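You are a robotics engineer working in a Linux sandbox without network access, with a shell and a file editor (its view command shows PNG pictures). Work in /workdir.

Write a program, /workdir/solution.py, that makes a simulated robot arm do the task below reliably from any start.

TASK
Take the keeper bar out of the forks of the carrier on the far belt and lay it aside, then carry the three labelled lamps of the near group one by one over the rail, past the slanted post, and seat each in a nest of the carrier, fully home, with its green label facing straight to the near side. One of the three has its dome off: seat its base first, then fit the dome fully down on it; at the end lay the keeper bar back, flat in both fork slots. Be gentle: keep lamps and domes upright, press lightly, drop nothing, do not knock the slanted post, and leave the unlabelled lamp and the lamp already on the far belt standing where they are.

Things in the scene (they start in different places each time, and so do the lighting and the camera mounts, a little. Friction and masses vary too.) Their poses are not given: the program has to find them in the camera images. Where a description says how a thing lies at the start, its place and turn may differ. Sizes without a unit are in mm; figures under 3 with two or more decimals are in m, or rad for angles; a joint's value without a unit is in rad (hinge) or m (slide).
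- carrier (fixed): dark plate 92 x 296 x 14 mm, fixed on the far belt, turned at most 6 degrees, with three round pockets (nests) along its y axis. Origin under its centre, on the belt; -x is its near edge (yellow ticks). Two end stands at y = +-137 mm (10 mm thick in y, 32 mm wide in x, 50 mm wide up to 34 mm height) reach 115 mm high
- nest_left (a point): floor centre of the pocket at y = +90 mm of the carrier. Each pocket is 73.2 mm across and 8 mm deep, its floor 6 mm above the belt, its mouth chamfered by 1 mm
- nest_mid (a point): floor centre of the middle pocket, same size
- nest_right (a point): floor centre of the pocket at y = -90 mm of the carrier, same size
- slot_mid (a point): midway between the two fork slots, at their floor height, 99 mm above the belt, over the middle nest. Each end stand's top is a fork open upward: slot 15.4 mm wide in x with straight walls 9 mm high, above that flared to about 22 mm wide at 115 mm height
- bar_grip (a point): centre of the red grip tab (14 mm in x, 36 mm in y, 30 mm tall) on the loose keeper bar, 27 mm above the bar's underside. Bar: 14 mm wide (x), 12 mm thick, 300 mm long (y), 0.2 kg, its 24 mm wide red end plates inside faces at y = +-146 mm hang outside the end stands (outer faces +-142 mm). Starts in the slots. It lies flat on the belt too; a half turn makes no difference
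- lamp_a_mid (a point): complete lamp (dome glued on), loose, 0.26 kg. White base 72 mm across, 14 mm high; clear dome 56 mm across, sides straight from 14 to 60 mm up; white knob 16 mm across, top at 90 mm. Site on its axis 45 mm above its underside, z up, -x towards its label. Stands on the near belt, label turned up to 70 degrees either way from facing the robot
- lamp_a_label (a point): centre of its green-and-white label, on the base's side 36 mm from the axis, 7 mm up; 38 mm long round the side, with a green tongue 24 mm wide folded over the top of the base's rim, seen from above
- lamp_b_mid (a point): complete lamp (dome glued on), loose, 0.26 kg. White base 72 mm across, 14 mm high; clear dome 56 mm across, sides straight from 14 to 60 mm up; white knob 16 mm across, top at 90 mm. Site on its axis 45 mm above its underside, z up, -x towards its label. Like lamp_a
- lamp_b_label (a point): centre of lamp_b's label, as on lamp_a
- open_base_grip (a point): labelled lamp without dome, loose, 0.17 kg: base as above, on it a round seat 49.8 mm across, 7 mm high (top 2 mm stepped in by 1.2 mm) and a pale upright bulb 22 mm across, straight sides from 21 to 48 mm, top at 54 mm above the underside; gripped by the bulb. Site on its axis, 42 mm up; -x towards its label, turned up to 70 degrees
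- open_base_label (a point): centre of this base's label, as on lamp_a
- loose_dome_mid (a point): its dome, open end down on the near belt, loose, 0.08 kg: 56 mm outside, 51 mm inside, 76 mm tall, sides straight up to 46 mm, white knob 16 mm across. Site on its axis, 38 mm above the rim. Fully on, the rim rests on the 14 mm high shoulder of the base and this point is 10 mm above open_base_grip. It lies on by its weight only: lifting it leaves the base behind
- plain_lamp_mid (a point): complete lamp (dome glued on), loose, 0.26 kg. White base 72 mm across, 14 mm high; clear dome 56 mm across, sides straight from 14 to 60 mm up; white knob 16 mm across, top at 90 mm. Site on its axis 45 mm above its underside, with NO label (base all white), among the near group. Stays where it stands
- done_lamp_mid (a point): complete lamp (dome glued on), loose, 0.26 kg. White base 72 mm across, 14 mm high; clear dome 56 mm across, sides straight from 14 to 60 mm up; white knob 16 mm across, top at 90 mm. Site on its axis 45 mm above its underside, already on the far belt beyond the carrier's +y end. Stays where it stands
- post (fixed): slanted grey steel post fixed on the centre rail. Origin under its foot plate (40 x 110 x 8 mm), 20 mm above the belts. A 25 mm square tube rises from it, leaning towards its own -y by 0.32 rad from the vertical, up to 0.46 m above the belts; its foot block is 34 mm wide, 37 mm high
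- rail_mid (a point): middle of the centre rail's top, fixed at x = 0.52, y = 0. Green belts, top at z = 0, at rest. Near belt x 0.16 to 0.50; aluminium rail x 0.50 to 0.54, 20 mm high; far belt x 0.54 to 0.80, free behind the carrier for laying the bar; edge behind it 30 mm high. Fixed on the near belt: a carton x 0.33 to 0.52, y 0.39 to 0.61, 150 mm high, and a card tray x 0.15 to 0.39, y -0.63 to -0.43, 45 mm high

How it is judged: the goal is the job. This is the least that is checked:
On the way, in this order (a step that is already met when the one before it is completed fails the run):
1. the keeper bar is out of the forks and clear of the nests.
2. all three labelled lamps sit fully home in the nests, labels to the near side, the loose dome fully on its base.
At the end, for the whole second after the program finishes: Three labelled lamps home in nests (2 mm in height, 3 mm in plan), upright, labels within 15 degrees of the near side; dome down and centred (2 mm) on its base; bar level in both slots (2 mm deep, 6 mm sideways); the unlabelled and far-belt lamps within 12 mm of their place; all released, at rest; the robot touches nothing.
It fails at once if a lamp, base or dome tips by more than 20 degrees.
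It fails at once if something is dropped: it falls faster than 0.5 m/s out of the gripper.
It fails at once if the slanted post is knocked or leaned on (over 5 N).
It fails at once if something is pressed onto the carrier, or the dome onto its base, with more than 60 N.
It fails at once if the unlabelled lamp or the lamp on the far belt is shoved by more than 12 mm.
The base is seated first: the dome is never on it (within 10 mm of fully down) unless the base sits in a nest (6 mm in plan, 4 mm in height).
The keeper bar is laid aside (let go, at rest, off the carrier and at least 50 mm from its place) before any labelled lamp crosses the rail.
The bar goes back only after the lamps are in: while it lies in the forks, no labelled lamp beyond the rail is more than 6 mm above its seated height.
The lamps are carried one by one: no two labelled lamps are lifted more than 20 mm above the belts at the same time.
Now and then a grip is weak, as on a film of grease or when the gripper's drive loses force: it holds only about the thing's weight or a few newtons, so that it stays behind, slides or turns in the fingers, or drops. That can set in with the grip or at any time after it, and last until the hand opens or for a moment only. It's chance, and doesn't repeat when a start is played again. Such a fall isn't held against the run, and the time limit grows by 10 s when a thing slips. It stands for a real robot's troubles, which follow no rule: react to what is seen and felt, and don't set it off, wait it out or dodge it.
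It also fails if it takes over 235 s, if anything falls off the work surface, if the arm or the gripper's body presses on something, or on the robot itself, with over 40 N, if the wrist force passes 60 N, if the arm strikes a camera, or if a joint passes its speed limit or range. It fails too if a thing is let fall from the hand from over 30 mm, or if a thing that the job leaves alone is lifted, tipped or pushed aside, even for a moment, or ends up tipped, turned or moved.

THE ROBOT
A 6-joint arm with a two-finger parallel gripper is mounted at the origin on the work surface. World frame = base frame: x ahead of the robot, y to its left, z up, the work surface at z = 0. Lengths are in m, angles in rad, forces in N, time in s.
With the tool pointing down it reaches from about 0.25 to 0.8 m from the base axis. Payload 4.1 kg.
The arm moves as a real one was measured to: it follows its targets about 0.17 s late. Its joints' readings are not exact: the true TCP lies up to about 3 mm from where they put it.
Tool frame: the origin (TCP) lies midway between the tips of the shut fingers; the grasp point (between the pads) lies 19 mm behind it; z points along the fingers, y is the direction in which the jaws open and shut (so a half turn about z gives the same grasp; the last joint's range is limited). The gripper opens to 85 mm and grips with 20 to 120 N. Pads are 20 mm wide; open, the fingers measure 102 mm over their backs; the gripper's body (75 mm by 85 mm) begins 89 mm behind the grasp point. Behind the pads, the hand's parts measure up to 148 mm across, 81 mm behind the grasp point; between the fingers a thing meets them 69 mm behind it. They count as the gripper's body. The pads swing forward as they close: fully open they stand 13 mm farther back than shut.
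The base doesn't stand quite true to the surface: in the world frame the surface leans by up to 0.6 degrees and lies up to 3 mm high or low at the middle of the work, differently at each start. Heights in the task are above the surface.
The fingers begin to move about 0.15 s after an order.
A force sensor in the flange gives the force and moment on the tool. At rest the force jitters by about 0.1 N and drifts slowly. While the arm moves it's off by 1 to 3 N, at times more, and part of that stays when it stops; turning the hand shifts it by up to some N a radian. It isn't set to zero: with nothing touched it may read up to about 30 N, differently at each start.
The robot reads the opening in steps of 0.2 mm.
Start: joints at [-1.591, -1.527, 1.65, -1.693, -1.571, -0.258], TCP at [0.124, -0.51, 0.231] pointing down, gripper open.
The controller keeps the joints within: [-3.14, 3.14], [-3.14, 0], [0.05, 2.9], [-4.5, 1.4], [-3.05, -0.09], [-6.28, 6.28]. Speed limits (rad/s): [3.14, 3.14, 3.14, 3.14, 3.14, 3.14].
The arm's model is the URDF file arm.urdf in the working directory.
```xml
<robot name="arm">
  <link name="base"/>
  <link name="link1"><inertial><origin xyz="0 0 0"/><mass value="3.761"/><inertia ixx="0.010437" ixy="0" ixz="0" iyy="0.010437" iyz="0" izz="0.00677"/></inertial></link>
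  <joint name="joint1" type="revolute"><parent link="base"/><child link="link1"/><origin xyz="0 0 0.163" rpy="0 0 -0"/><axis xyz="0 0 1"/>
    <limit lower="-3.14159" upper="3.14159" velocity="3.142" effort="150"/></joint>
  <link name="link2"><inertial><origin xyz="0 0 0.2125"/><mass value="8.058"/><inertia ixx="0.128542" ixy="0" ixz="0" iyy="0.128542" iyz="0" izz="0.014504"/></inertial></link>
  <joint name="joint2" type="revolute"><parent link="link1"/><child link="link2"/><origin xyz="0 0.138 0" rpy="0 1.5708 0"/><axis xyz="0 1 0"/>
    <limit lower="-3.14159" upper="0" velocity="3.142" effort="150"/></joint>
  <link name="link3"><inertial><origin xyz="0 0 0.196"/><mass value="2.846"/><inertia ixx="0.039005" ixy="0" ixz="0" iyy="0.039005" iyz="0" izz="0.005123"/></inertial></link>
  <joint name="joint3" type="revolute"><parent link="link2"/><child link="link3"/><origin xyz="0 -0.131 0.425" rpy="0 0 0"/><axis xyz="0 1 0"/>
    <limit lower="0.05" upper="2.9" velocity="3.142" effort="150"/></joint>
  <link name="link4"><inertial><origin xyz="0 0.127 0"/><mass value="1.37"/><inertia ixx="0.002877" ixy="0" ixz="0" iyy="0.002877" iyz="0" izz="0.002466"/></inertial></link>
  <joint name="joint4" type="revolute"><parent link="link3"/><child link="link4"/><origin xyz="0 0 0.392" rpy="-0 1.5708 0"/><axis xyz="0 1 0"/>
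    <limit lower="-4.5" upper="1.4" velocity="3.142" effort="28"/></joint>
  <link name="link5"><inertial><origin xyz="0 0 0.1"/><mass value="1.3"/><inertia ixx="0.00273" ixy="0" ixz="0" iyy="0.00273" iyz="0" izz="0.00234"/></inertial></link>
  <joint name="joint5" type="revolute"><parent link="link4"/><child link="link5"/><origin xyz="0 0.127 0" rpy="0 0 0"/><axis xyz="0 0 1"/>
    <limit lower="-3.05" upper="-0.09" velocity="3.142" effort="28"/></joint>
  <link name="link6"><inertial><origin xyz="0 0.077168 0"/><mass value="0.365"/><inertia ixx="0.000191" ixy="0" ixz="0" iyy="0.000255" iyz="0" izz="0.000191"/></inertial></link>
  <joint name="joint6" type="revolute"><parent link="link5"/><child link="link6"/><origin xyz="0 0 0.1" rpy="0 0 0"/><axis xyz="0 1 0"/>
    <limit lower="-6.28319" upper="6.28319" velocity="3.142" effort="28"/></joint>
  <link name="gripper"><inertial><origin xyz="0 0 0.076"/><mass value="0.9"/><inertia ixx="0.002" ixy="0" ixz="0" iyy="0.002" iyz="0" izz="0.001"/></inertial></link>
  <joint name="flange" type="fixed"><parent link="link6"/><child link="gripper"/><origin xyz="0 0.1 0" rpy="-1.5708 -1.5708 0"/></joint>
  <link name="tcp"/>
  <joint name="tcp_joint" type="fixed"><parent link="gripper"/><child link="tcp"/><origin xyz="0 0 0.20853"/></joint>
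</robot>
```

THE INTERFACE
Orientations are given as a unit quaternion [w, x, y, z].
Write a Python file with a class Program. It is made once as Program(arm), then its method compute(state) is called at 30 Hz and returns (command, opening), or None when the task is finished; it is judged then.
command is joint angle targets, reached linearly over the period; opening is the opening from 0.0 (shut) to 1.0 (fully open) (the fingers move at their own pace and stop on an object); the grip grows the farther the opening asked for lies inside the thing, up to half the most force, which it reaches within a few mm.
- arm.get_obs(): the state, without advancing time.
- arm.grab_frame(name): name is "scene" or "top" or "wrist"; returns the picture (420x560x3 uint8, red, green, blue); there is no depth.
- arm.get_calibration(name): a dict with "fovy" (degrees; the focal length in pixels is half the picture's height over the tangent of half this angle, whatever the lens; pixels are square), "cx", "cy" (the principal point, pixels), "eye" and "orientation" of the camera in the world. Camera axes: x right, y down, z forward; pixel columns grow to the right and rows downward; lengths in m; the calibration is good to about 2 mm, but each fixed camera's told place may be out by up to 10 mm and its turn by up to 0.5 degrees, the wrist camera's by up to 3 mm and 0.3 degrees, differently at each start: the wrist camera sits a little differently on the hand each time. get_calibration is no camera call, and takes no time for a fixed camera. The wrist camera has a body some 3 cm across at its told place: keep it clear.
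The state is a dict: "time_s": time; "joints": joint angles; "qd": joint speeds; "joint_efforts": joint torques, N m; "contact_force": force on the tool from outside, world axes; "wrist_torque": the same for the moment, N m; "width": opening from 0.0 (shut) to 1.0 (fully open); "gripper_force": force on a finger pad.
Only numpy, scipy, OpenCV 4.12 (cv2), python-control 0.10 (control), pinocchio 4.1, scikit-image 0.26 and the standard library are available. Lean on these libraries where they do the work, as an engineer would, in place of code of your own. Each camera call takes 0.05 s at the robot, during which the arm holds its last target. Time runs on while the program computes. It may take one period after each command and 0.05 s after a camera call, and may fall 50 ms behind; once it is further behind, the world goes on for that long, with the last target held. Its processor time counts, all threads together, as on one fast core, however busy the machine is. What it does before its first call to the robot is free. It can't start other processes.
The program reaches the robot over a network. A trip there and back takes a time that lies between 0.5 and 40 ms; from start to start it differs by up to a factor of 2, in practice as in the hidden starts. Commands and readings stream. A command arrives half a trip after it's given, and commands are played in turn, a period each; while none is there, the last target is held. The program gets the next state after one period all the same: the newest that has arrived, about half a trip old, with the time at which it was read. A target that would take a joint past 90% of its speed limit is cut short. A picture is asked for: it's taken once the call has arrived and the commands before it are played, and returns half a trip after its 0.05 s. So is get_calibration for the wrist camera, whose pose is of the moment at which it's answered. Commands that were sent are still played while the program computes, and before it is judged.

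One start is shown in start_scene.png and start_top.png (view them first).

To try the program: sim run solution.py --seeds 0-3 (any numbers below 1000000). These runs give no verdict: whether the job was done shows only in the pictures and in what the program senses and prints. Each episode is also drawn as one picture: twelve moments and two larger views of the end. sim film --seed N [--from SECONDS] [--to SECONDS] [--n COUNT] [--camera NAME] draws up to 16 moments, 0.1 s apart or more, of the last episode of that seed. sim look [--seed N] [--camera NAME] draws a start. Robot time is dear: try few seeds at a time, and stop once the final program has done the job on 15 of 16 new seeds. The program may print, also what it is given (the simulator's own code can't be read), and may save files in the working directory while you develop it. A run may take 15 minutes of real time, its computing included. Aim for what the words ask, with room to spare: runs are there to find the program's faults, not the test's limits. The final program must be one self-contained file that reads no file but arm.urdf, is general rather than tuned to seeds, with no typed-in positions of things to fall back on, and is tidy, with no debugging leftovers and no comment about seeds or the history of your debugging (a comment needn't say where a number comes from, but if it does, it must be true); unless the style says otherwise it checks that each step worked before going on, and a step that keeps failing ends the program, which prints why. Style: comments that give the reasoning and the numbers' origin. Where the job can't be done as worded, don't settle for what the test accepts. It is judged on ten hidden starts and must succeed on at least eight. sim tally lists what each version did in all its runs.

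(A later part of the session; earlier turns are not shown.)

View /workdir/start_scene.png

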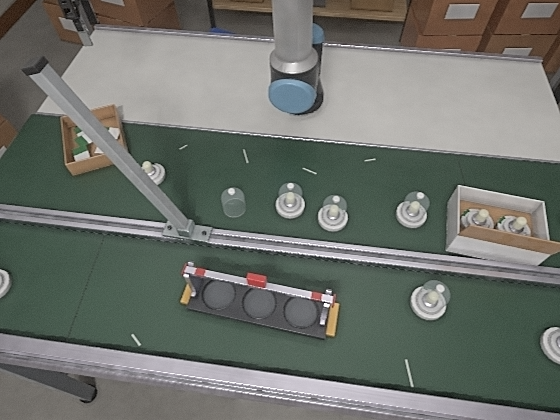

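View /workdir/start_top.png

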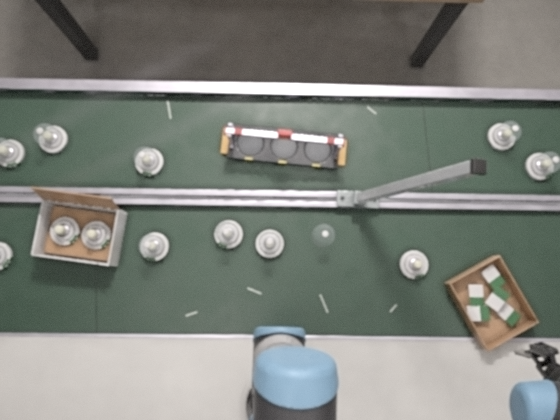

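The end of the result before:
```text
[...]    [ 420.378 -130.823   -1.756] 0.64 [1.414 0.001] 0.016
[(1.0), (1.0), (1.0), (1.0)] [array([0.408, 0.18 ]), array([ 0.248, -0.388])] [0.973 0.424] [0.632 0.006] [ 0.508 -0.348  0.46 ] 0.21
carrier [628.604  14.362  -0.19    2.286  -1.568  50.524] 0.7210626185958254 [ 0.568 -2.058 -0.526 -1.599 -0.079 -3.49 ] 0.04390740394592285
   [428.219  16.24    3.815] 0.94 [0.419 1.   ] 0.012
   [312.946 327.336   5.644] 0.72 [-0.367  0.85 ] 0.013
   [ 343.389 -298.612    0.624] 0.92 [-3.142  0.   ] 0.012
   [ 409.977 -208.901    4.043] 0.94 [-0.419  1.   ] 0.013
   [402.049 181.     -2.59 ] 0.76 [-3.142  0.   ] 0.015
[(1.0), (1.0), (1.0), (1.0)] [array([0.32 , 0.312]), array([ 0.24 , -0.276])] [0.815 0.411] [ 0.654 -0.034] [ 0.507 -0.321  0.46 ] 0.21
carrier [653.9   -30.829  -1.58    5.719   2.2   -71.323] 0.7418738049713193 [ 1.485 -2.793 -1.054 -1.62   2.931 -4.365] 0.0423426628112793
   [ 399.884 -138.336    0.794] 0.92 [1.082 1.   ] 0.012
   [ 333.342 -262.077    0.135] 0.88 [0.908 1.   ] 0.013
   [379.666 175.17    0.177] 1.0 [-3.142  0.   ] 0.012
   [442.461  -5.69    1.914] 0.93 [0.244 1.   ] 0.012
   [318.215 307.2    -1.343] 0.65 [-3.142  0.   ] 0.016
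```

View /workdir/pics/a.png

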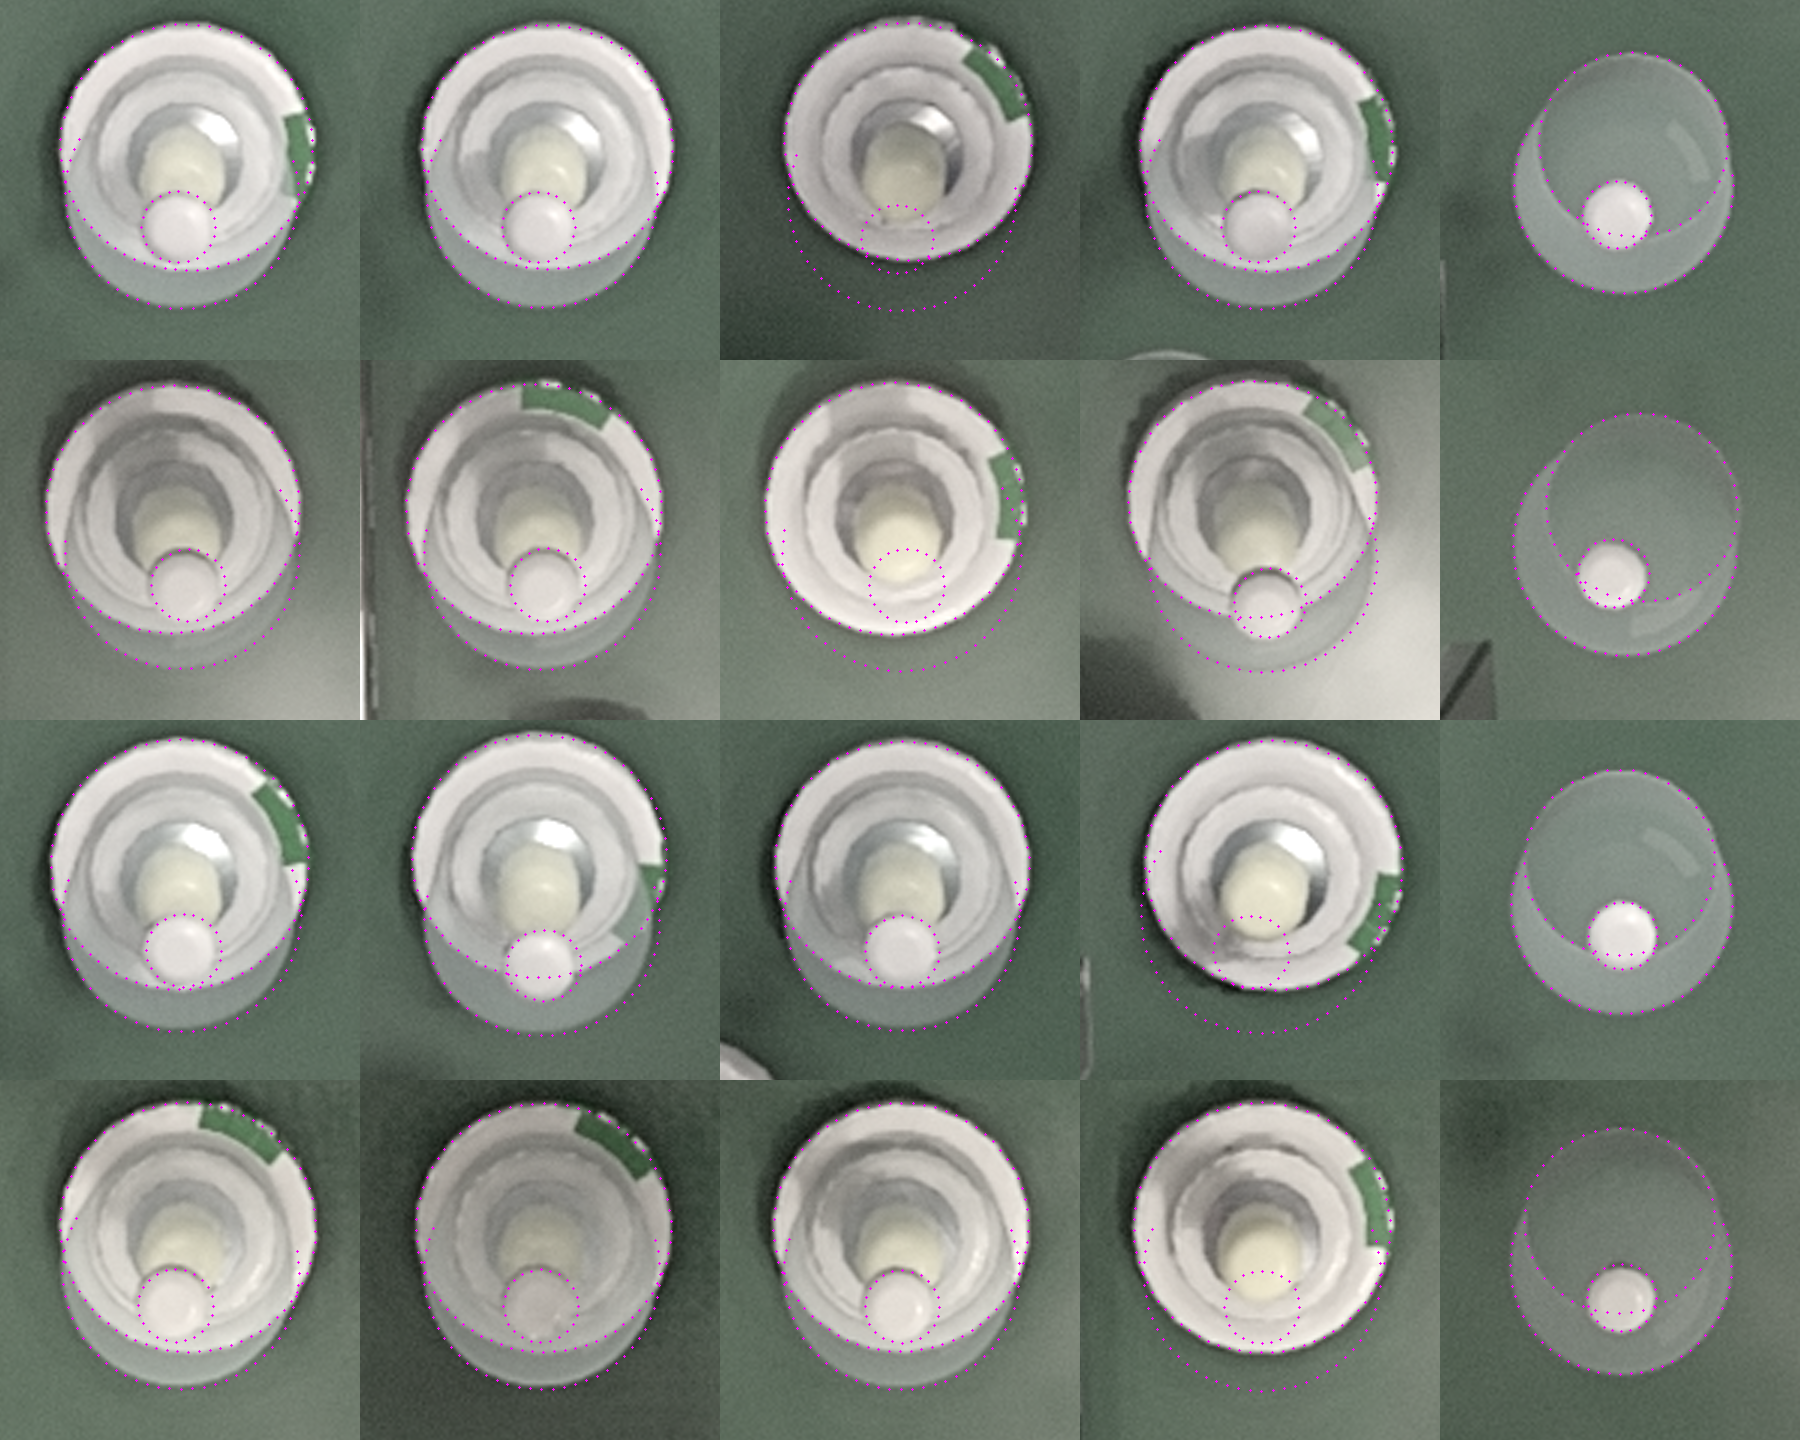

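```bash
cd /workdir; cat > dev/p3_scene.py <<'E'
# ------------------------------------------------------------------- things, clearance

@dataclass
class Block:
    """An obstacle: a box whose upright edges are rounded by `radius`, grown by `margin`."""
    frame: np.ndarray
    half: np.ndarray
    radius: float = 0.0
    margin: float = 0.0

    def distance(self, points):
        beyond = np.abs((points - self.frame[:3, 3]) @ self.frame[:3, :3]) - self.half

        def combine(a, b):
            return np.hypot(np.maximum(a, 0), np.maximum(b, 0)) + np.minimum(np.maximum(a, b), 0)

        return combine(combine(beyond[..., 0], beyond[..., 1]) - self.radius, beyond[..., 2]) - self.margin


def block(xs, ys, zs, frame=np.eye(4), radius=0.0, margin=0.0):
    low, high = np.array([xs, ys, zs], float).T
    return Block(frame @ transform(np.eye(3), (low + high) / 2), (high - low) / 2, radius, margin)


FIXTURES = [
    block((0.50, 0.54), (-1, 1), (0, 0.02)),                    # rail
    block((0.80, 0.84), (-1, 1), (0, 0.03)),                    # edge behind the far belt
    block((0.33, 0.52), (0.39, 0.61), (0, 0.15)),               # carton
    block((0.15, 0.39), (-0.63, -0.43), (0, 0.045)),            # card tray
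]


@dataclass(frozen=True)
class Kind:
    outline: object
    channel: str
    width: float        # between the pads
    grip_height: float  # of the pads' centres over the underside
    solids: tuple       # (half x, half y, radius, from z, to z) of each part


# The finger tips reach 19 mm below the pads' centres. On a dome they cover the upper
# 27 mm of the straight side, well above the centre of mass; on the bulb they stay 6 mm
# over the seat; on the tab they end where the bar begins.
LAMP = Kind(base_outline, "grey", 0.056, 0.052, ((0, 0, 0.036, 0, 0.014), (0, 0, 0.028, 0, 0.090)))
BASE = Kind(base_outline, "grey", 0.022, 0.046, ((0, 0, 0.036, 0, 0.014), (0, 0, 0.011, 0, 0.054)))
DOME = Kind(dome_outline, "grey", 0.056, 0.038, ((0, 0, 0.028, 0, 0.076),))
BAR = Kind(bar_outline, "red", 0.014, 0.031, ((0.012, 0.150, 0, 0, 0.012), (0.007, 0.018, 0, 0, 0.042)))


@dataclass(eq=False)
class Thing:
    name: str
    kind: Kind
    pose: np.ndarray
    views: tuple = ()   # taken since it last moved

    def blocks(self):
        return [block((-x, x), (-y, y), (low, high), frame_of(self.pose), radius, margin=0.004)
                for x, y, radius, low, high in self.kind.solids]

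    def hull(self):
        """Points round the bottom and top of each part, in the thing's frame."""
        ring = spokes(20)
        return np.vstack([np.clip(1.5 * ring, -1, 1) * [x, y, 0] + radius * ring + z * EZ
                          for x, y, radius, *heights in self.kind.solids for z in heights])

    @property
    def loose_gap(self):
        """The opening for going down over it and for letting go: 9 mm free on each side."""
        return self.kind.width + 0.018

    def hand_for(self, pose, turn, pitch):
        """The hand pose that grips it at `pose`, with the hand's yaw `turn` from its own."""
        frame = frame_of(pose)
        yaw = pose[5] + turn
        hand = np.r_[apply(frame, self.kind.grip_height * EZ), yaw, pitch + frame[:3, 2] @ bearing(yaw)]
        hand[:3] += hand_rotation(hand)[:, 2] * (PAD_BEHIND_TCP + pad_retreat(self.kind.width))
        return hand


def hand_balls(gap):
    """Balls (x, y, z, radius) in the tool frame that cover the hand, camera and last links."""
    tip, half = pad_retreat(gap), gap / 2
    finger = [(x, half + 0.004, tip + back, 0.006) for x in (-0.005, 0.005) for back in (0.005, 0.017, 0.029)]
    finger += [(0, half + 0.008, tip + 0.042, 0.012), (0, half + 0.010, tip + 0.058, 0.015),
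               (0, 0.030 + 0.6 * half, 0.084, 0.016), (0, 0.046 + 0.3 * half, 0.100, 0.016),
               (0, 0.008 + 0.5 * half, 0.080, 0.020), (0, 0.035, 0.112, 0.020),
               (0.0175, 0.0225, 0.115, 0.022), (-0.0175, 0.0225, 0.115, 0.022)]
    balls = [(x, side * y, -back, radius) for x, y, back, radius in finger for side in (-1, 1)]
    balls += [(0, 0, -back, 0.048) for back in (0.14, 0.175, 0.21, 0.245, 0.28)]
    return np.array(balls + [(0, 0, -0.3085, 0.060), (0.067, 0, -0.189, 0.026)])   # wrist, camera


def arm_balls(hands, rotations):
    """Centres of 50 mm balls along the first two wrist links and the end of the forearm.

    They follow from the hand pose by the offsets in arm.urdf. The wrist juts out some
    0.19 m to the right of the tool, level with the post's upper part.
    """
    wrist = hands[:, :3] - 0.3085 * rotations[:, :, 2]
    heading = np.arctan2(wrist[:, 1], wrist[:, 0]) - np.arcsin(0.134 / np.hypot(wrist[:, 0], wrist[:, 1]))
    ahead, left = bearing(heading), bearing(heading + np.pi / 2)
    fifth = np.cross(rotations[:, :, 2], left)
    corner = wrist - 0.1 * fifth / np.linalg.norm(fifth, axis=1, keepdims=True)
    centres = [(wrist + corner) / 2] + [corner - out * left for out in (0, 0.035, 0.07, 0.105, 0.14)]
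    centres += [corner - 0.127 * left - back * ahead for back in (0.04, 0.08, 0.12)]
    return np.stack(centres, 1)


ROOMY = 0.04    # more clearance than this is of no further use


def clearance(hands, gap, blocks, load=None):
    """Least distance to the blocks, up to ROOMY, for each hand pose.

    `load` holds points of a carried thing, in the tool frame.
    """
    hands = np.atleast_2d(hands)
    rotations = hand_rotation(hands)
    balls = hand_balls(gap)
    if load is not None:
        balls = np.vstack([balls, np.c_[load, np.zeros(len(load))]])
    arm = arm_balls(hands, rotations)
    centres = np.hstack([hands[:, None, :3] + balls[:, :3] @ rotations.transpose(0, 2, 1), arm])
    radii = np.r_[balls[:, 3], np.full(arm.shape[1], 0.05)]
    # No ball is farther than this from its TCP, which rules most of them out at once.
    extent = np.linalg.norm(centres - hands[:, None, :3], axis=2).max(0) + radii
    least = np.full(centres.shape[:2], ROOMY)
    for obstacle in blocks:
        top = obstacle.frame[2, 3] + obstacle.half[2] + obstacle.margin + 0.01
        near = (obstacle.distance(hands[:, :3])[:, None] < extent + ROOMY) & (centres[..., 2] - radii < top + ROOMY)
        least[near] = np.minimum(least[near], obstacle.distance(centres[near]) - radii[near.nonzero()[1]])
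    return least.min(1)


def plan_path(start, goal, room):
    """Hand poses from start to goal that keep clear by the function `room`, or None.

    Straight if that is free; otherwise the cheapest way over a 1 cm grid in plan, along
    which height, yaw and pitch change with the progress made.
    """
    at_ends = room(np.array([start, goal])).min()
    straight = np.linspace(start, goal, 60)
    if room(straight).min() >= min(0.015, at_ends - 0.001):
        return straight

    def hands_at(places):
        gone, left = (np.linalg.norm(places - end[:2], axis=1, keepdims=True) for end in (start, goal))
        return np.c_[places, start[2:] + (goal - start)[2:] * gone / (gone + left + 1e-9)]

    xs, ys = np.arange(0.24, 0.765, 0.01), np.arange(-0.46, 0.385, 0.01)
    places = grid(xs, ys)
    free = room(hands_at(places)).reshape(len(xs), len(ys))
    cost = 1 + (0.02 / np.maximum(free, 0.001)) ** 2 + 1e5 * np.maximum(-free, 0)
    ends = [np.unravel_index(np.linalg.norm(places - end[:2], axis=1).argmin(), free.shape) for end in (start, goal)]
    cells = np.array(route_through_array(cost, *ends)[0])
    line = np.vstack([start[:2], np.c_[xs[cells[:, 0]], ys[cells[:, 1]]][1:-1], goal[:2]])
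    line = ndimage.zoom(line, (5, 1), order=1, mode="nearest")
    # Mirrored through its ends, the line keeps them while its corners are rounded.
    line = np.pad(line, ((30, 30), (0, 0)), "reflect", reflect_type="odd")
    path = hands_at(ndimage.gaussian_filter1d(line, 7, axis=0)[30:-30])
    return path if room(path).min() >= min(0.003, at_ends - 0.001) else None


E
cat > dev/p4_task.py <<'E'
# ------------------------------------------------------------------------------- robot

class Robot:
    """Motion and touch. The methods are generators that yield once for each period."""

    def __init__(self, arm):
        self.kinematics = Kinematics()
        self.arm = arm
        self.state = arm.get_obs()
        self.joints = np.array(self.state["joints"])
        tool = self.tool()
        self.hand = np.r_[tool[:3, 3], np.arctan2(tool[1, 0], tool[0, 0]), 0.0]
        self.gap = FULL_GAP
        self.camera = Camera(arm.get_calibration("wrist"), tool)
        self.held_width = None

    def command(self):
        self.joints = self.kinematics.inverse(hand_frame(self.hand), self.joints)
        return self.joints, self.gap / FULL_GAP

    def tool(self):
        return self.kinematics.forward(self.state["joints"])

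    def force(self):
        return np.array(self.state["contact_force"])

    def width(self):
        return self.state["width"] * FULL_GAP

    def wait(self, seconds):
        for _ in range(round(seconds / PERIOD)):
            yield

    def settle(self):
        """Wait until the arm has caught up with its target, to about 0.1 mm."""
        for _ in range(round(0.8 / PERIOD)):
            yield
            if np.abs(self.state["joints"] - self.joints).max() < 2e-4:
                return

    def look(self):
        yield from self.settle()
        view = View(self.arm.grab_frame("wrist"), self.camera, self.tool())
        yield
        view.holder = self.tool()
        return view

    def resting_force(self):
        yield from self.settle()
        readings = []
        for _ in range(4):
            yield
            readings.append(self.force())
        return np.mean(readings, 0)

    def check_grip(self):
        """Fingers that close any further have lost the thing."""
        if self.held_width is not None and self.width() < self.held_width - 0.0015:
            raise Slip("the fingers have closed on nothing")

    def follow(self, path, speed):
        """Run along hand poses from rest to rest; `speed` is the mean, the peak is half more."""
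        steps = np.diff(path, axis=0)
        lengths = np.linalg.norm(steps[:, :3], axis=1)
        # A mean of 1.2 rad/s in yaw keeps the last joint well inside its limit.
        times = np.r_[0, np.cumsum(np.sqrt((lengths / speed) ** 2 + (steps[:, 3] / 1.2) ** 2
                                           + (steps[:, 4] / 0.4) ** 2) + 1e-9)]
        # Short moves are limited by an acceleration of 1 m/s^2 instead.
        count = int(np.ceil(max(times[-1], np.sqrt(6 * lengths.sum()), 0.2) / PERIOD))
        sent, forces = [self.hand], [self.force()]
        for share in np.arange(1, count + 1) / count:
            progress = times[-1] * share ** 2 * (3 - 2 * share)
            self.hand = np.array([np.interp(progress, times, column) for column in path.T])
            yield
            sent.append(self.hand)
            forces.append(self.force())
            self.check_grip()
            # Moving and turning shift the reading by a few N; 12 N within 0.5 s is a touch.
            if np.linalg.norm(forces[-1] - forces[-15:][0]) > 12:
                for self.hand in reversed(sent[-12:]):
                    yield
                raise Trouble("the hand met something on its way")

    def move(self, goal, speed=0.2):
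        yield from self.follow(np.array([self.hand, goal]), speed)

    def set_gap(self, gap, speed):
        count = int(abs(gap - self.gap) / speed / PERIOD) + 2
        for self.gap in np.linspace(self.gap, gap, count):
            yield

    def grip(self, width):
        """Close gently to 4 mm inside the thing."""
        yield from self.set_gap(width + 0.004, 0.08)
        yield from self.set_gap(width - 0.004, 0.015)
        yield from self.wait(0.4)
        if abs(self.width() - width) > 0.003:
            raise Trouble(f"the fingers stopped {self.width() * 1000:.1f} mm apart")
        self.held_width = self.width()

    def release(self, gap):
        self.held_width = None
        yield from self.set_gap(self.width() + 0.002, 0.02)
        self.gap = gap
        yield from self.wait(0.45)

    def feel_down(self, lowest, speed, zero, touch=4.0):
        """Lower the TCP towards `lowest`; stop and return True when something bears it up."""
        while self.hand[2] > lowest or self.tool()[2, 3] > lowest + 0.0003:
            self.hand = at_height(self.hand, max(lowest, self.hand[2] - speed * PERIOD))
            yield
            self.check_grip()
            if (self.force() - zero)[2] > touch:
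                # The target is ahead of the arm by its lag: take that back.
                self.hand = at_height(self.hand, self.tool()[2, 3])
                return True
        return False


# -------------------------------------------------------------------------------- task

HOVER = 0.125       # TCP height for looking: the open tips clear the 115 mm stands by 23 mm
OVER_BAR = 0.165    # the same over the bar's tab, which reaches 141 mm in the forks
# Heights of a carried underside, in order of preference. Low, a lamp clears the rail by
# 25 mm and would land upright if it were lost; high, it passes over lamps and stands.
CARRY_HEIGHTS = (0.045, 0.135)
TRIES = 4


class Program:
    def __init__(self, arm):
        self.arm = arm
        self.robot = Robot(arm)
        self.things = []
        self.carrier = self.post_top = None
        self.carrier_views = []
        self.held = self.in_hand = None     # the thing carried, and its frame in the tool's
        self.steps = self.job()

    def compute(self, state):
        self.robot.state = state
        try:
            next(self.steps)
        except StopIteration:
            return None
        except (GiveUp, Trouble) as reason:
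            self.say(f"giving up: {reason}")
            return None
        return self.robot.command()

    def say(self, text):
        print(f"{self.robot.state['time_s']:6.1f} s  {text}")

    def job(self):
        bar, base, dome, lamps = yield from self.survey()
        yield from self.transfer(bar, self.on_carrier(0.09, 0, 0), self.lay_down)
        yield from self.measure_nests()
        for thing, nest in self.assign_nests(base, lamps):
            yield from self.transfer(thing, self.nest(nest), self.seat)
            if thing is base:
                yield from self.transfer(dome, np.r_[base.pose[:2], self.nest(nest)[2] + SHOULDER, self.carrier[3:]], self.seat)
        yield from self.transfer(bar, self.on_carrier(0, 0, SLOT_FLOOR), self.seat)
        self.say("done")

    # ---- the scene as far as it is known

    def on_carrier(self, x, y, z):
        return np.r_[apply(frame_of(self.carrier), np.array([x, y, z])), self.carrier[3:]]

    def nest(self, name):
        return self.on_carrier(0, NEST_Y[name], NEST_FLOOR)

    def blocks(self, without=None):
        foot = np.array([RAIL_X, self.post_top[1] + 0.44 * np.tan(POST_LEAN), 0.02])
        tube = self.post_top - foot
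        along = transform(Rotation.align_vectors(tube, EZ)[0].as_matrix(), foot + tube / 2)
        # 18 mm reaches the square tube's corners; the margin is for the top camera's error.
        found = [Block(along, EZ * np.linalg.norm(tube) / 2, radius=0.018, margin=0.010),
                 block((-0.02, 0.02), (-0.055, 0.055), (0, 0.008), transform(np.eye(3), foot), margin=0.005),
                 block((-0.017, 0.017), (-0.03, 0.02), (0, 0.037), transform(np.eye(3), foot), margin=0.008)]
        for y in (-0.137, 0.137):
            for half, top in ((0.016, 0.115), (0.025, 0.034)):
                found.append(block((-half, half), (y - 0.005, y + 0.005), (0, top), frame_of(self.carrier)))
        return FIXTURES + found + [part for thing in self.things if thing is not without for part in thing.blocks()]

    def travel(self, goal):
        """Take the empty hand to a pose, over the things and round the post."""
        robot, blocks = self.robot, self.blocks()
        for height in (0.0, HOVER, OVER_BAR + 0.02):
            start, end = (at_height(hand, max(hand[2], height)) for hand in (robot.hand, goal))
            path = plan_path(start, end, lambda hands: clearance(hands, FULL_GAP, blocks))
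            if path is not None:
                break
        else:
            raise GiveUp("there is no free way for the hand")
        if start[2] > robot.hand[2]:
            yield from robot.move(start)
        robot.gap = FULL_GAP
        yield from robot.follow(path, 0.3)
        if end[2] > goal[2]:
            yield from robot.move(goal)

    def look_from(self, hand):
        yield from self.travel(hand)
        return (yield from self.robot.look())

    # ---- finding things

    def survey(self):
        fixed = np.eye(4)
        top = View(self.arm.grab_frame("top"), Camera(self.arm.get_calibration("top"), fixed), fixed)
        # The near belt between the tray and the carton, and the far belt beyond the carrier.
        near = grid(np.arange(0.19, 0.48, 0.004), np.arange(-0.42, 0.39, 0.004))
        bases = best_places(top, base_outline, "grey", near, 4, 0.005)
        near = near[np.linalg.norm(near[:, None] - bases, axis=2).min(1) > 0.06]
        group = [Thing("lamp", LAMP, upright(*place)) for place in bases]
        dome = Thing("dome", DOME, upright(*best_places(top, dome_outline, "grey", near, 1, 0.005)[0]))
        x, y = find_tab(top)
        far = grid(np.arange(0.56, 0.78, 0.004), np.arange(y + 0.2, y + 0.5, 0.004))
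        bar = Thing("bar", BAR, upright(x, y, SLOT_FLOOR))
        self.carrier, self.post_top = upright(x, y), find_post_top(top)
        self.things = group + [dome, bar, Thing("far lamp", LAMP, upright(*best_places(top, base_outline, "grey", far, 1, 0.005)[0]))]

        # Seen aslant and mostly along the belt, a knob stands out against the belt.
        yaw = np.radians(-120)
        for thing in sorted(group + [dome], key=lambda thing: thing.pose[1]):
            place = thing.pose[:3] + 0.08 * bearing(yaw)
            thing.views = ((yield from self.look_from(np.r_[place[:2], HOVER, yaw, 0])),)
        # Turning the hand shows the camera's offset from its axis; shifting it shows its roll.
        for dx, dy, yaw in ((0, 0.05, -90), (0.05, 0.02, -180), (-0.04, 0.03, -270), (0, 0, -270)):
            self.carrier_views.append((yield from self.look_from(np.r_[x + dx, y + dy, OVER_BAR, np.radians(yaw), 0])))
        self.calibrate()
        bar.pose = self.on_carrier(0, 0, SLOT_FLOOR)

        rough = np.array([thing.pose[:2] for thing in group])
        for thing in group + [dome]:
            self.locate(thing, 0.03)
        # The top camera is out by as much for the post as for the lamps.
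        self.post_top[:2] += np.mean([thing.pose[:2] for thing in group] - rough, 0)

        def dome_score(thing):
            return outline_scores(thing.views[0], lambda eye: dome_top_outline(eye, SHOULDER), "grey",
                                  thing.pose, thing.pose[None, :2], 0.002)[0]

        covers = [read_label(thing.views[0], thing.pose)[1] for thing in group]
        print(covers, [dome_score(t) for t in group])
        labelled = [thing for thing, cover in zip(group, covers) if cover > 0.3]
        if len(labelled) != 3:
            raise GiveUp(f"{len(labelled)} labelled lamps were seen instead of three")
        base, *lamps = sorted(labelled, key=dome_score)
        base.name, base.kind = "open base", BASE
        return bar, base, dome, lamps

    def calibrate(self):
        self.carrier, quality = fit_carrier(self.carrier_views, self.carrier, self.robot.camera)
        print('carrier', self.carrier * 1e3, quality, self.robot.camera.error * 1e3)
        if quality < 0.35:
            raise GiveUp("the wrist camera cannot make out the carrier")

    def measure_nests(self):
        """Close views of the bare nests, from where the camera will be when it seats a lamp."""
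        for y, yaw in ((0.045, -270), (-0.03, -270), (0.03, -90)):
            hand = np.r_[self.on_carrier(0, y, 0.05)[:3], self.carrier[5] + np.radians(yaw), 0]
            self.carrier_views.append((yield from self.look_from(hand)))
        self.calibrate()

    def locate(self, thing, radius):
        """Fit a standing thing to its views, starting within `radius` of where it was."""
        kind, view = thing.kind, thing.views[-1]
        pose = search(view, kind.outline, kind.channel, thing.pose, radius)
        spread = np.r_[0.005, 0.005, 0.002, 0.002, 0.002, 0.03 if kind is BAR else 1e-6]
        pose, quality = fit(thing.views, kind.outline, kind.channel, pose, spread)
        if kind in (LAMP, BASE):
            pose[5] = read_label(view, pose)[0]
        print('   locate', thing.name, pose * 1e3, quality)
        if quality < 0.35:
            raise Trouble(f"the {thing.name} is not where it was expected")
        thing.pose = pose

    # ---- choosing grasps

    def choose_grasp(self, thing, target):
        """The hand's turn and pitch with the most room at both ends, and its merit.

        In the carrier the jaws must open roughly across it. Leaning the hand about the
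        jaws' axis leaves the thing upright and takes the wrist away from the post.
        """
        blocks = self.blocks(without=thing)
        skews, pitches = ((0,), (0,)) if thing.kind is BAR else ((0, -15, 15, -30, 30), (0, -6, 6, -12, 12))
        # A dome has no front: any yaw will do for it.
        yaws = np.radians([0, -45, 45, -90, 90]) if thing.kind is DOME else [thing.pose[5]]
        options = list(product(yaws, np.radians([-270, -90]), np.radians(skews), np.radians(pitches)))
        hands = np.array([thing.hand_for(pose, side + skew, pitch) for yaw, side, skew, pitch in options
                          for pose in (np.r_[thing.pose[:5], yaw], target)])
        room = np.min([clearance(hands + rise * UP, gap, blocks) for rise, gap in
                       ((0, thing.loose_gap), (0.03, thing.loose_gap), (0.06, thing.loose_gap), (0.10, FULL_GAP))], 0)
        from_post = np.min([clearance(hands + rise * UP, FULL_GAP, blocks[len(FIXTURES):][:1]) for rise in (0, 0.05, 0.1)], 0)
        _, _, skews, pitches = np.array(options).T
        merit = (np.minimum(room, 0.012).reshape(-1, 2).min(1) + 0.5 * np.minimum(from_post, 0.03).reshape(-1, 2).min(1)
                 - 0.005 * np.abs(skews) - 0.015 * np.abs(pitches)
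                 - 0.0002 * np.abs(hands[::2, 3] - self.robot.hand[3]) - 0.0004 * np.abs(hands[::2, 3] - hands[1::2, 3]))
        # Beyond this yaw the last joint would near the end of its range.
        merit[hands[::2, 3] < np.radians(-320)] = -1
        best = merit.argmax()
        yaw, side, skew, pitch = options[best]
        return yaw, side + skew, pitch, merit[best], room.reshape(-1, 2)[best].min()

    def assign_nests(self, base, lamps):
        """Who goes where. The open base stays out of the right nest, next to the post."""
        things = [base] + lamps
        merit = {(thing, nest): self.choose_grasp(thing, self.nest(nest))[3] - 0.002 * abs(thing.pose[1] - self.nest(nest)[1])
                 for thing in things for nest in NEST_Y if (thing, nest) != (base, "right")}
        plans = [list(zip(things, nests)) for nests in permutations(NEST_Y) if nests[0] != "right"]
        best = max(plans, key=lambda plan: sum(merit[pair] for pair in plan))
        # Those in front of the carrier go first, which opens the way for the others.
        return sorted(best, key=lambda pair: abs(pair[0].pose[1] - self.carrier[1]))

    # ---- moving things

    def transfer(self, thing, target, put):
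        robot = self.robot
        yield from self.pick(thing, target)
        yield from self.carry(target)
        yield from put(target)
        yield from self.let_go()
        thing.views = ((yield from robot.look()),)
        self.locate(thing, 0.006)
        self.say(f"{thing.name} placed {(thing.pose - target) * 1e3}")

    def pick(self, thing, target):
        robot = self.robot
        thing.pose[5], turn, pitch, merit, room = self.choose_grasp(thing, target)
        self.say(f"{thing.name} grasp {np.degrees([thing.pose[5], turn, pitch])} {merit:.4f} {room:.4f}")
        if room < 0:
            raise GiveUp(f"there is no room to grip the {thing.name}")
        hand = thing.hand_for(thing.pose, turn, pitch)
        thing.views += ((yield from self.look_from(at_height(hand, max(HOVER, hand[2] + 0.055)))),)
        self.locate(thing, 0.008)
        hand = thing.hand_for(thing.pose, turn, pitch)
        robot.gap = thing.loose_gap
        yield from robot.move(at_height(hand, robot.hand[2]))
        yield from robot.move(hand, 0.1)
        yield from robot.settle()
        yield from robot.grip(thing.kind.width)
        self.held, self.in_hand = thing, np.linalg.inv(robot.tool()) @ frame_of(thing.pose)
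        thing.views = ()
        yield from self.check_held()

    def held_pose(self):
        return pose_of(self.robot.tool() @ self.in_hand)

    def check_held(self):
        view = yield from self.robot.look()
        kind, expected = self.held.kind, self.held_pose()
        spread = np.r_[0.002, 0.002, 0.003, 0.002, 0.002, 0.03 if kind is BAR else 1e-6]
        pose, quality = fit([view], kind.outline, kind.channel, expected, spread)
        d = np.linalg.inv(self.robot.tool()) @ frame_of(pose)
        print('   held', (d - self.in_hand)[:3, 3] * 1e3, (pose - expected)[3:] * 1e3, quality, self.robot.width(), self.robot.state['gripper_force'])

    def hand_to_put(self, target):
        """The hand pose that brings the held thing to `target`; the jaws' axis stays level."""
        tool = frame_of(target) @ np.linalg.inv(self.in_hand)
        yaw = np.arctan2(tool[1, 0], tool[0, 0])
        hand = np.r_[0, 0, 0, wrap(yaw + np.pi) - np.pi, -np.arcsin(tool[2, 0])]
        hand[:3] = target[:3] - hand_rotation(hand) @ self.in_hand[:3, 3]
        return hand

    def carry(self, target):
        robot, thing = self.robot, self.held
        blocks, load = self.blocks(without=thing), apply(self.in_hand, thing.hull())
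        goal = self.hand_to_put(target)
        for height in {BAR: (0.135,), DOME: (0.075, 0.135)}.get(thing.kind, CARRY_HEIGHTS):
            path = plan_path(robot.hand + (height - thing.pose[2]) * UP, goal + (height - target[2]) * UP,
                             lambda hands: clearance(hands, thing.kind.width, blocks, load))
            if path is not None:
                break
        else:
            raise GiveUp(f"there is no free way for the {thing.name}")
        print('   carry', height, clearance(path, thing.kind.width, blocks, load).min())
        yield from robot.move(path[0], 0.1)
        yield from self.check_held()
        yield from robot.follow(path, 0.15)
        yield from self.check_held()

    def lay_down(self, target):
        robot = self.robot
        hand = self.hand_to_put(target)
        yield from robot.move(hand + 0.015 * UP, 0.1)
        zero = yield from robot.resting_force()
        r = yield from robot.feel_down(hand[2] - 0.004, 0.005, zero)
        print('   laid', r, (robot.hand - hand)[:3] * 1e3)
        yield from self.check_held()

    def seat(self, target):
        robot = self.robot
        hand = self.hand_to_put(target)
        yield from robot.move(hand + (0.02 if self.held.kind is BAR else 0.011) * UP, 0.06)
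        yield from self.check_held()
        zero = yield from robot.resting_force()
        r = yield from robot.feel_down(hand[2] - 0.003, 0.004, zero)
        print('   seated', r, (robot.hand - hand)[:3] * 1e3, robot.force() - zero)
        yield from self.check_held()

    def let_go(self):
        robot, thing = self.robot, self.held
        thing.pose = self.held_pose()
        self.held = None
        yield from robot.release(thing.loose_gap)
        yield from robot.move(at_height(robot.hand, max(HOVER, robot.hand[2] + 0.055)), 0.15)
        robot.gap = FULL_GAP
        yield from robot.wait(0.4)
E
cat > dev/p5_log.py <<'E'


import pickle as _pk, traceback as _tb
np.set_printoptions(precision=2, suppress=True, linewidth=200)
_P = Program
class _Arm:
    def __init__(s, a): s.a = a; s.shots = []; s.p = None
    def __getattr__(s, n): return getattr(s.a, n)
    def grab_frame(s, n):
        im = s.a.grab_frame(n); p = s.p
        s.shots.append(dict(cam=n, im=im, t=p.robot.state['time_s'], tool=p.robot.tool(), stack=[f.name for f in _tb.extract_stack()][-7:-1],
            held=p.held and p.held.name, in_hand=p.in_hand, things=[(t.name, t.pose.copy()) for t in p.things], err=p.robot.camera.error.copy(), carrier=p.carrier))
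        return im
class Program(_P):
    def __init__(s, arm):
        a = _Arm(arm); a.p = s; super().__init__(a); s._log = []; s._cal = {n: arm.get_calibration(n) for n in ('top', 'scene')}
    def compute(s, st):
        try: r = super().compute(st)
        except Exception: print(_tb.format_exc()); r = None
        g = s.steps; names = []
        while g is not None and hasattr(g, 'gi_code'): names.append(g.gi_code.co_name); g = g.gi_yieldfrom
        s._log.append(dict(st, hand=s.robot.hand.copy(), tool=s.robot.tool(), gap=s.robot.gap, stack=names, held=s.held and s.held.name))
        if r is None or len(s._log) % 1500 == 0:
            key = '%.5f' % s._cal['top']['eye'][0]
            if r is None: print('key', key)
            c = s.robot.camera
            with open('data/run_%s.pkl' % key, 'wb') as f: _pk.dump(dict(shots=s.arm.shots, log=s._log, cal=s._cal, cam=(c.told, c.error, c.focal, c.centre), post=s.post_top), f)
        return r
E
cat > dev/build.sh <<'E'
cd /workdir; cat dev/p1_geom.py dev/p2_vision.py dev/p3_scene.py dev/p4_task.py > solution.py; cat solution.py dev/p5_log.py > dev/logged.py
E
sh dev/build.sh; time sim run dev/logged.py --seeds 8
```

```text
seed 8: ran (43.95 s, 0.7 s of it while the program computed)
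  peaks (forces smoothed over 0.04 s; joint_speed as a share of its limit): {'wrist_N': 16.12, 'joint_speed': 0.55}
  printed:
    carrier [628.55  14.25  -0.47   1.86  -0.45  57.87] 0.7548891786179922 [ 0.44 -1.54 -0.48 -0.42  0.52 -9.99]
       locate lamp [ 310.55  327.15    5.18    0.56   -0.54 -418.88] 0.625
       locate lamp [428.09  17.77   0.86  -0.16   0.24 436.33] 0.8472222222222222
       locate lamp [ 410.2  -207.98    2.09   -0.17    0.17 -418.88] 0.8333333333333334
       locate lamp [  343.61  -297.94     0.21    -0.21     0.32 -3141.59] 0.9166666666666666
       locate dome [402.19 181.98  -2.99   0.54   0.88  -0.  ] 0.7102803738317757
    [np.float32(1.0), np.float32(1.0), np.float32(1.0), np.float32(0.0)] [np.float32(0.9904944), np.float32(0.9979234), np.float32(0.06327245), np.float32(0.9007921)]
      16.2 s  bar grasp [   3.32 -270.      0.  ] 0.0270 0.0400
       locate bar [629.79  16.21 100.72   2.03  -0.45  55.39] 0.8571428571428571
       held [ 0.07 -0.33  0.36] [0.09 0.03 6.57] 0.7222222222222222 0.011110714285714285 51.162434220314026
       carry 0.135 0.020211067920419733
       held [ 0.06 -0.24  0.37] [0.1  0.03 1.72] 0.75 0.011110714285714285 50.69205701351166
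       held [ 0.02 -0.23  0.46] [0.11 0.03 7.18] 0.7222222222222222 0.011110714285714285 50.69755017757416
       laid True [0.   0.   1.27]
       held [ 0.08 -0.23  0.39] [ 0.1  -0.    1.16] 0.7222222222222222 0.011110714285714285 50.90437352657318
       locate bar [717.88  18.94   5.52   0.55  -0.    67.5 ] 0.8181818181818182
      30.5 s  bar placed [-0.51 -0.52  5.95 -1.3   0.45  9.63]
    carrier [628.9   14.11  -0.32   1.83  -6.75  61.47] 0.7826446280991736 [ -0.28  -1.63  -0.46  -1.04   3.03 -13.27]
      36.5 s  lamp grasp [ 25. -90.   0.] 0.0268 0.0199
       locate lamp [427.98  17.67   1.15  -0.07   0.5  453.79] 0.8958333333333334
       held [ 1.6  -0.08  0.35] [ 0.13 -0.3  -0.  ] 0.5694444444444444 0.05300357142857143 48.61613828433292
       carry 0.045 0.006055540561611018
      42.6 s  giving up: the hand met something on its way
    key 0.32956
seed 8 drawn, picture: /workdir/pics/film_17_8.png
1 run

real	0m37.022s
user	0m0.033s
sys	0m0.000s
```

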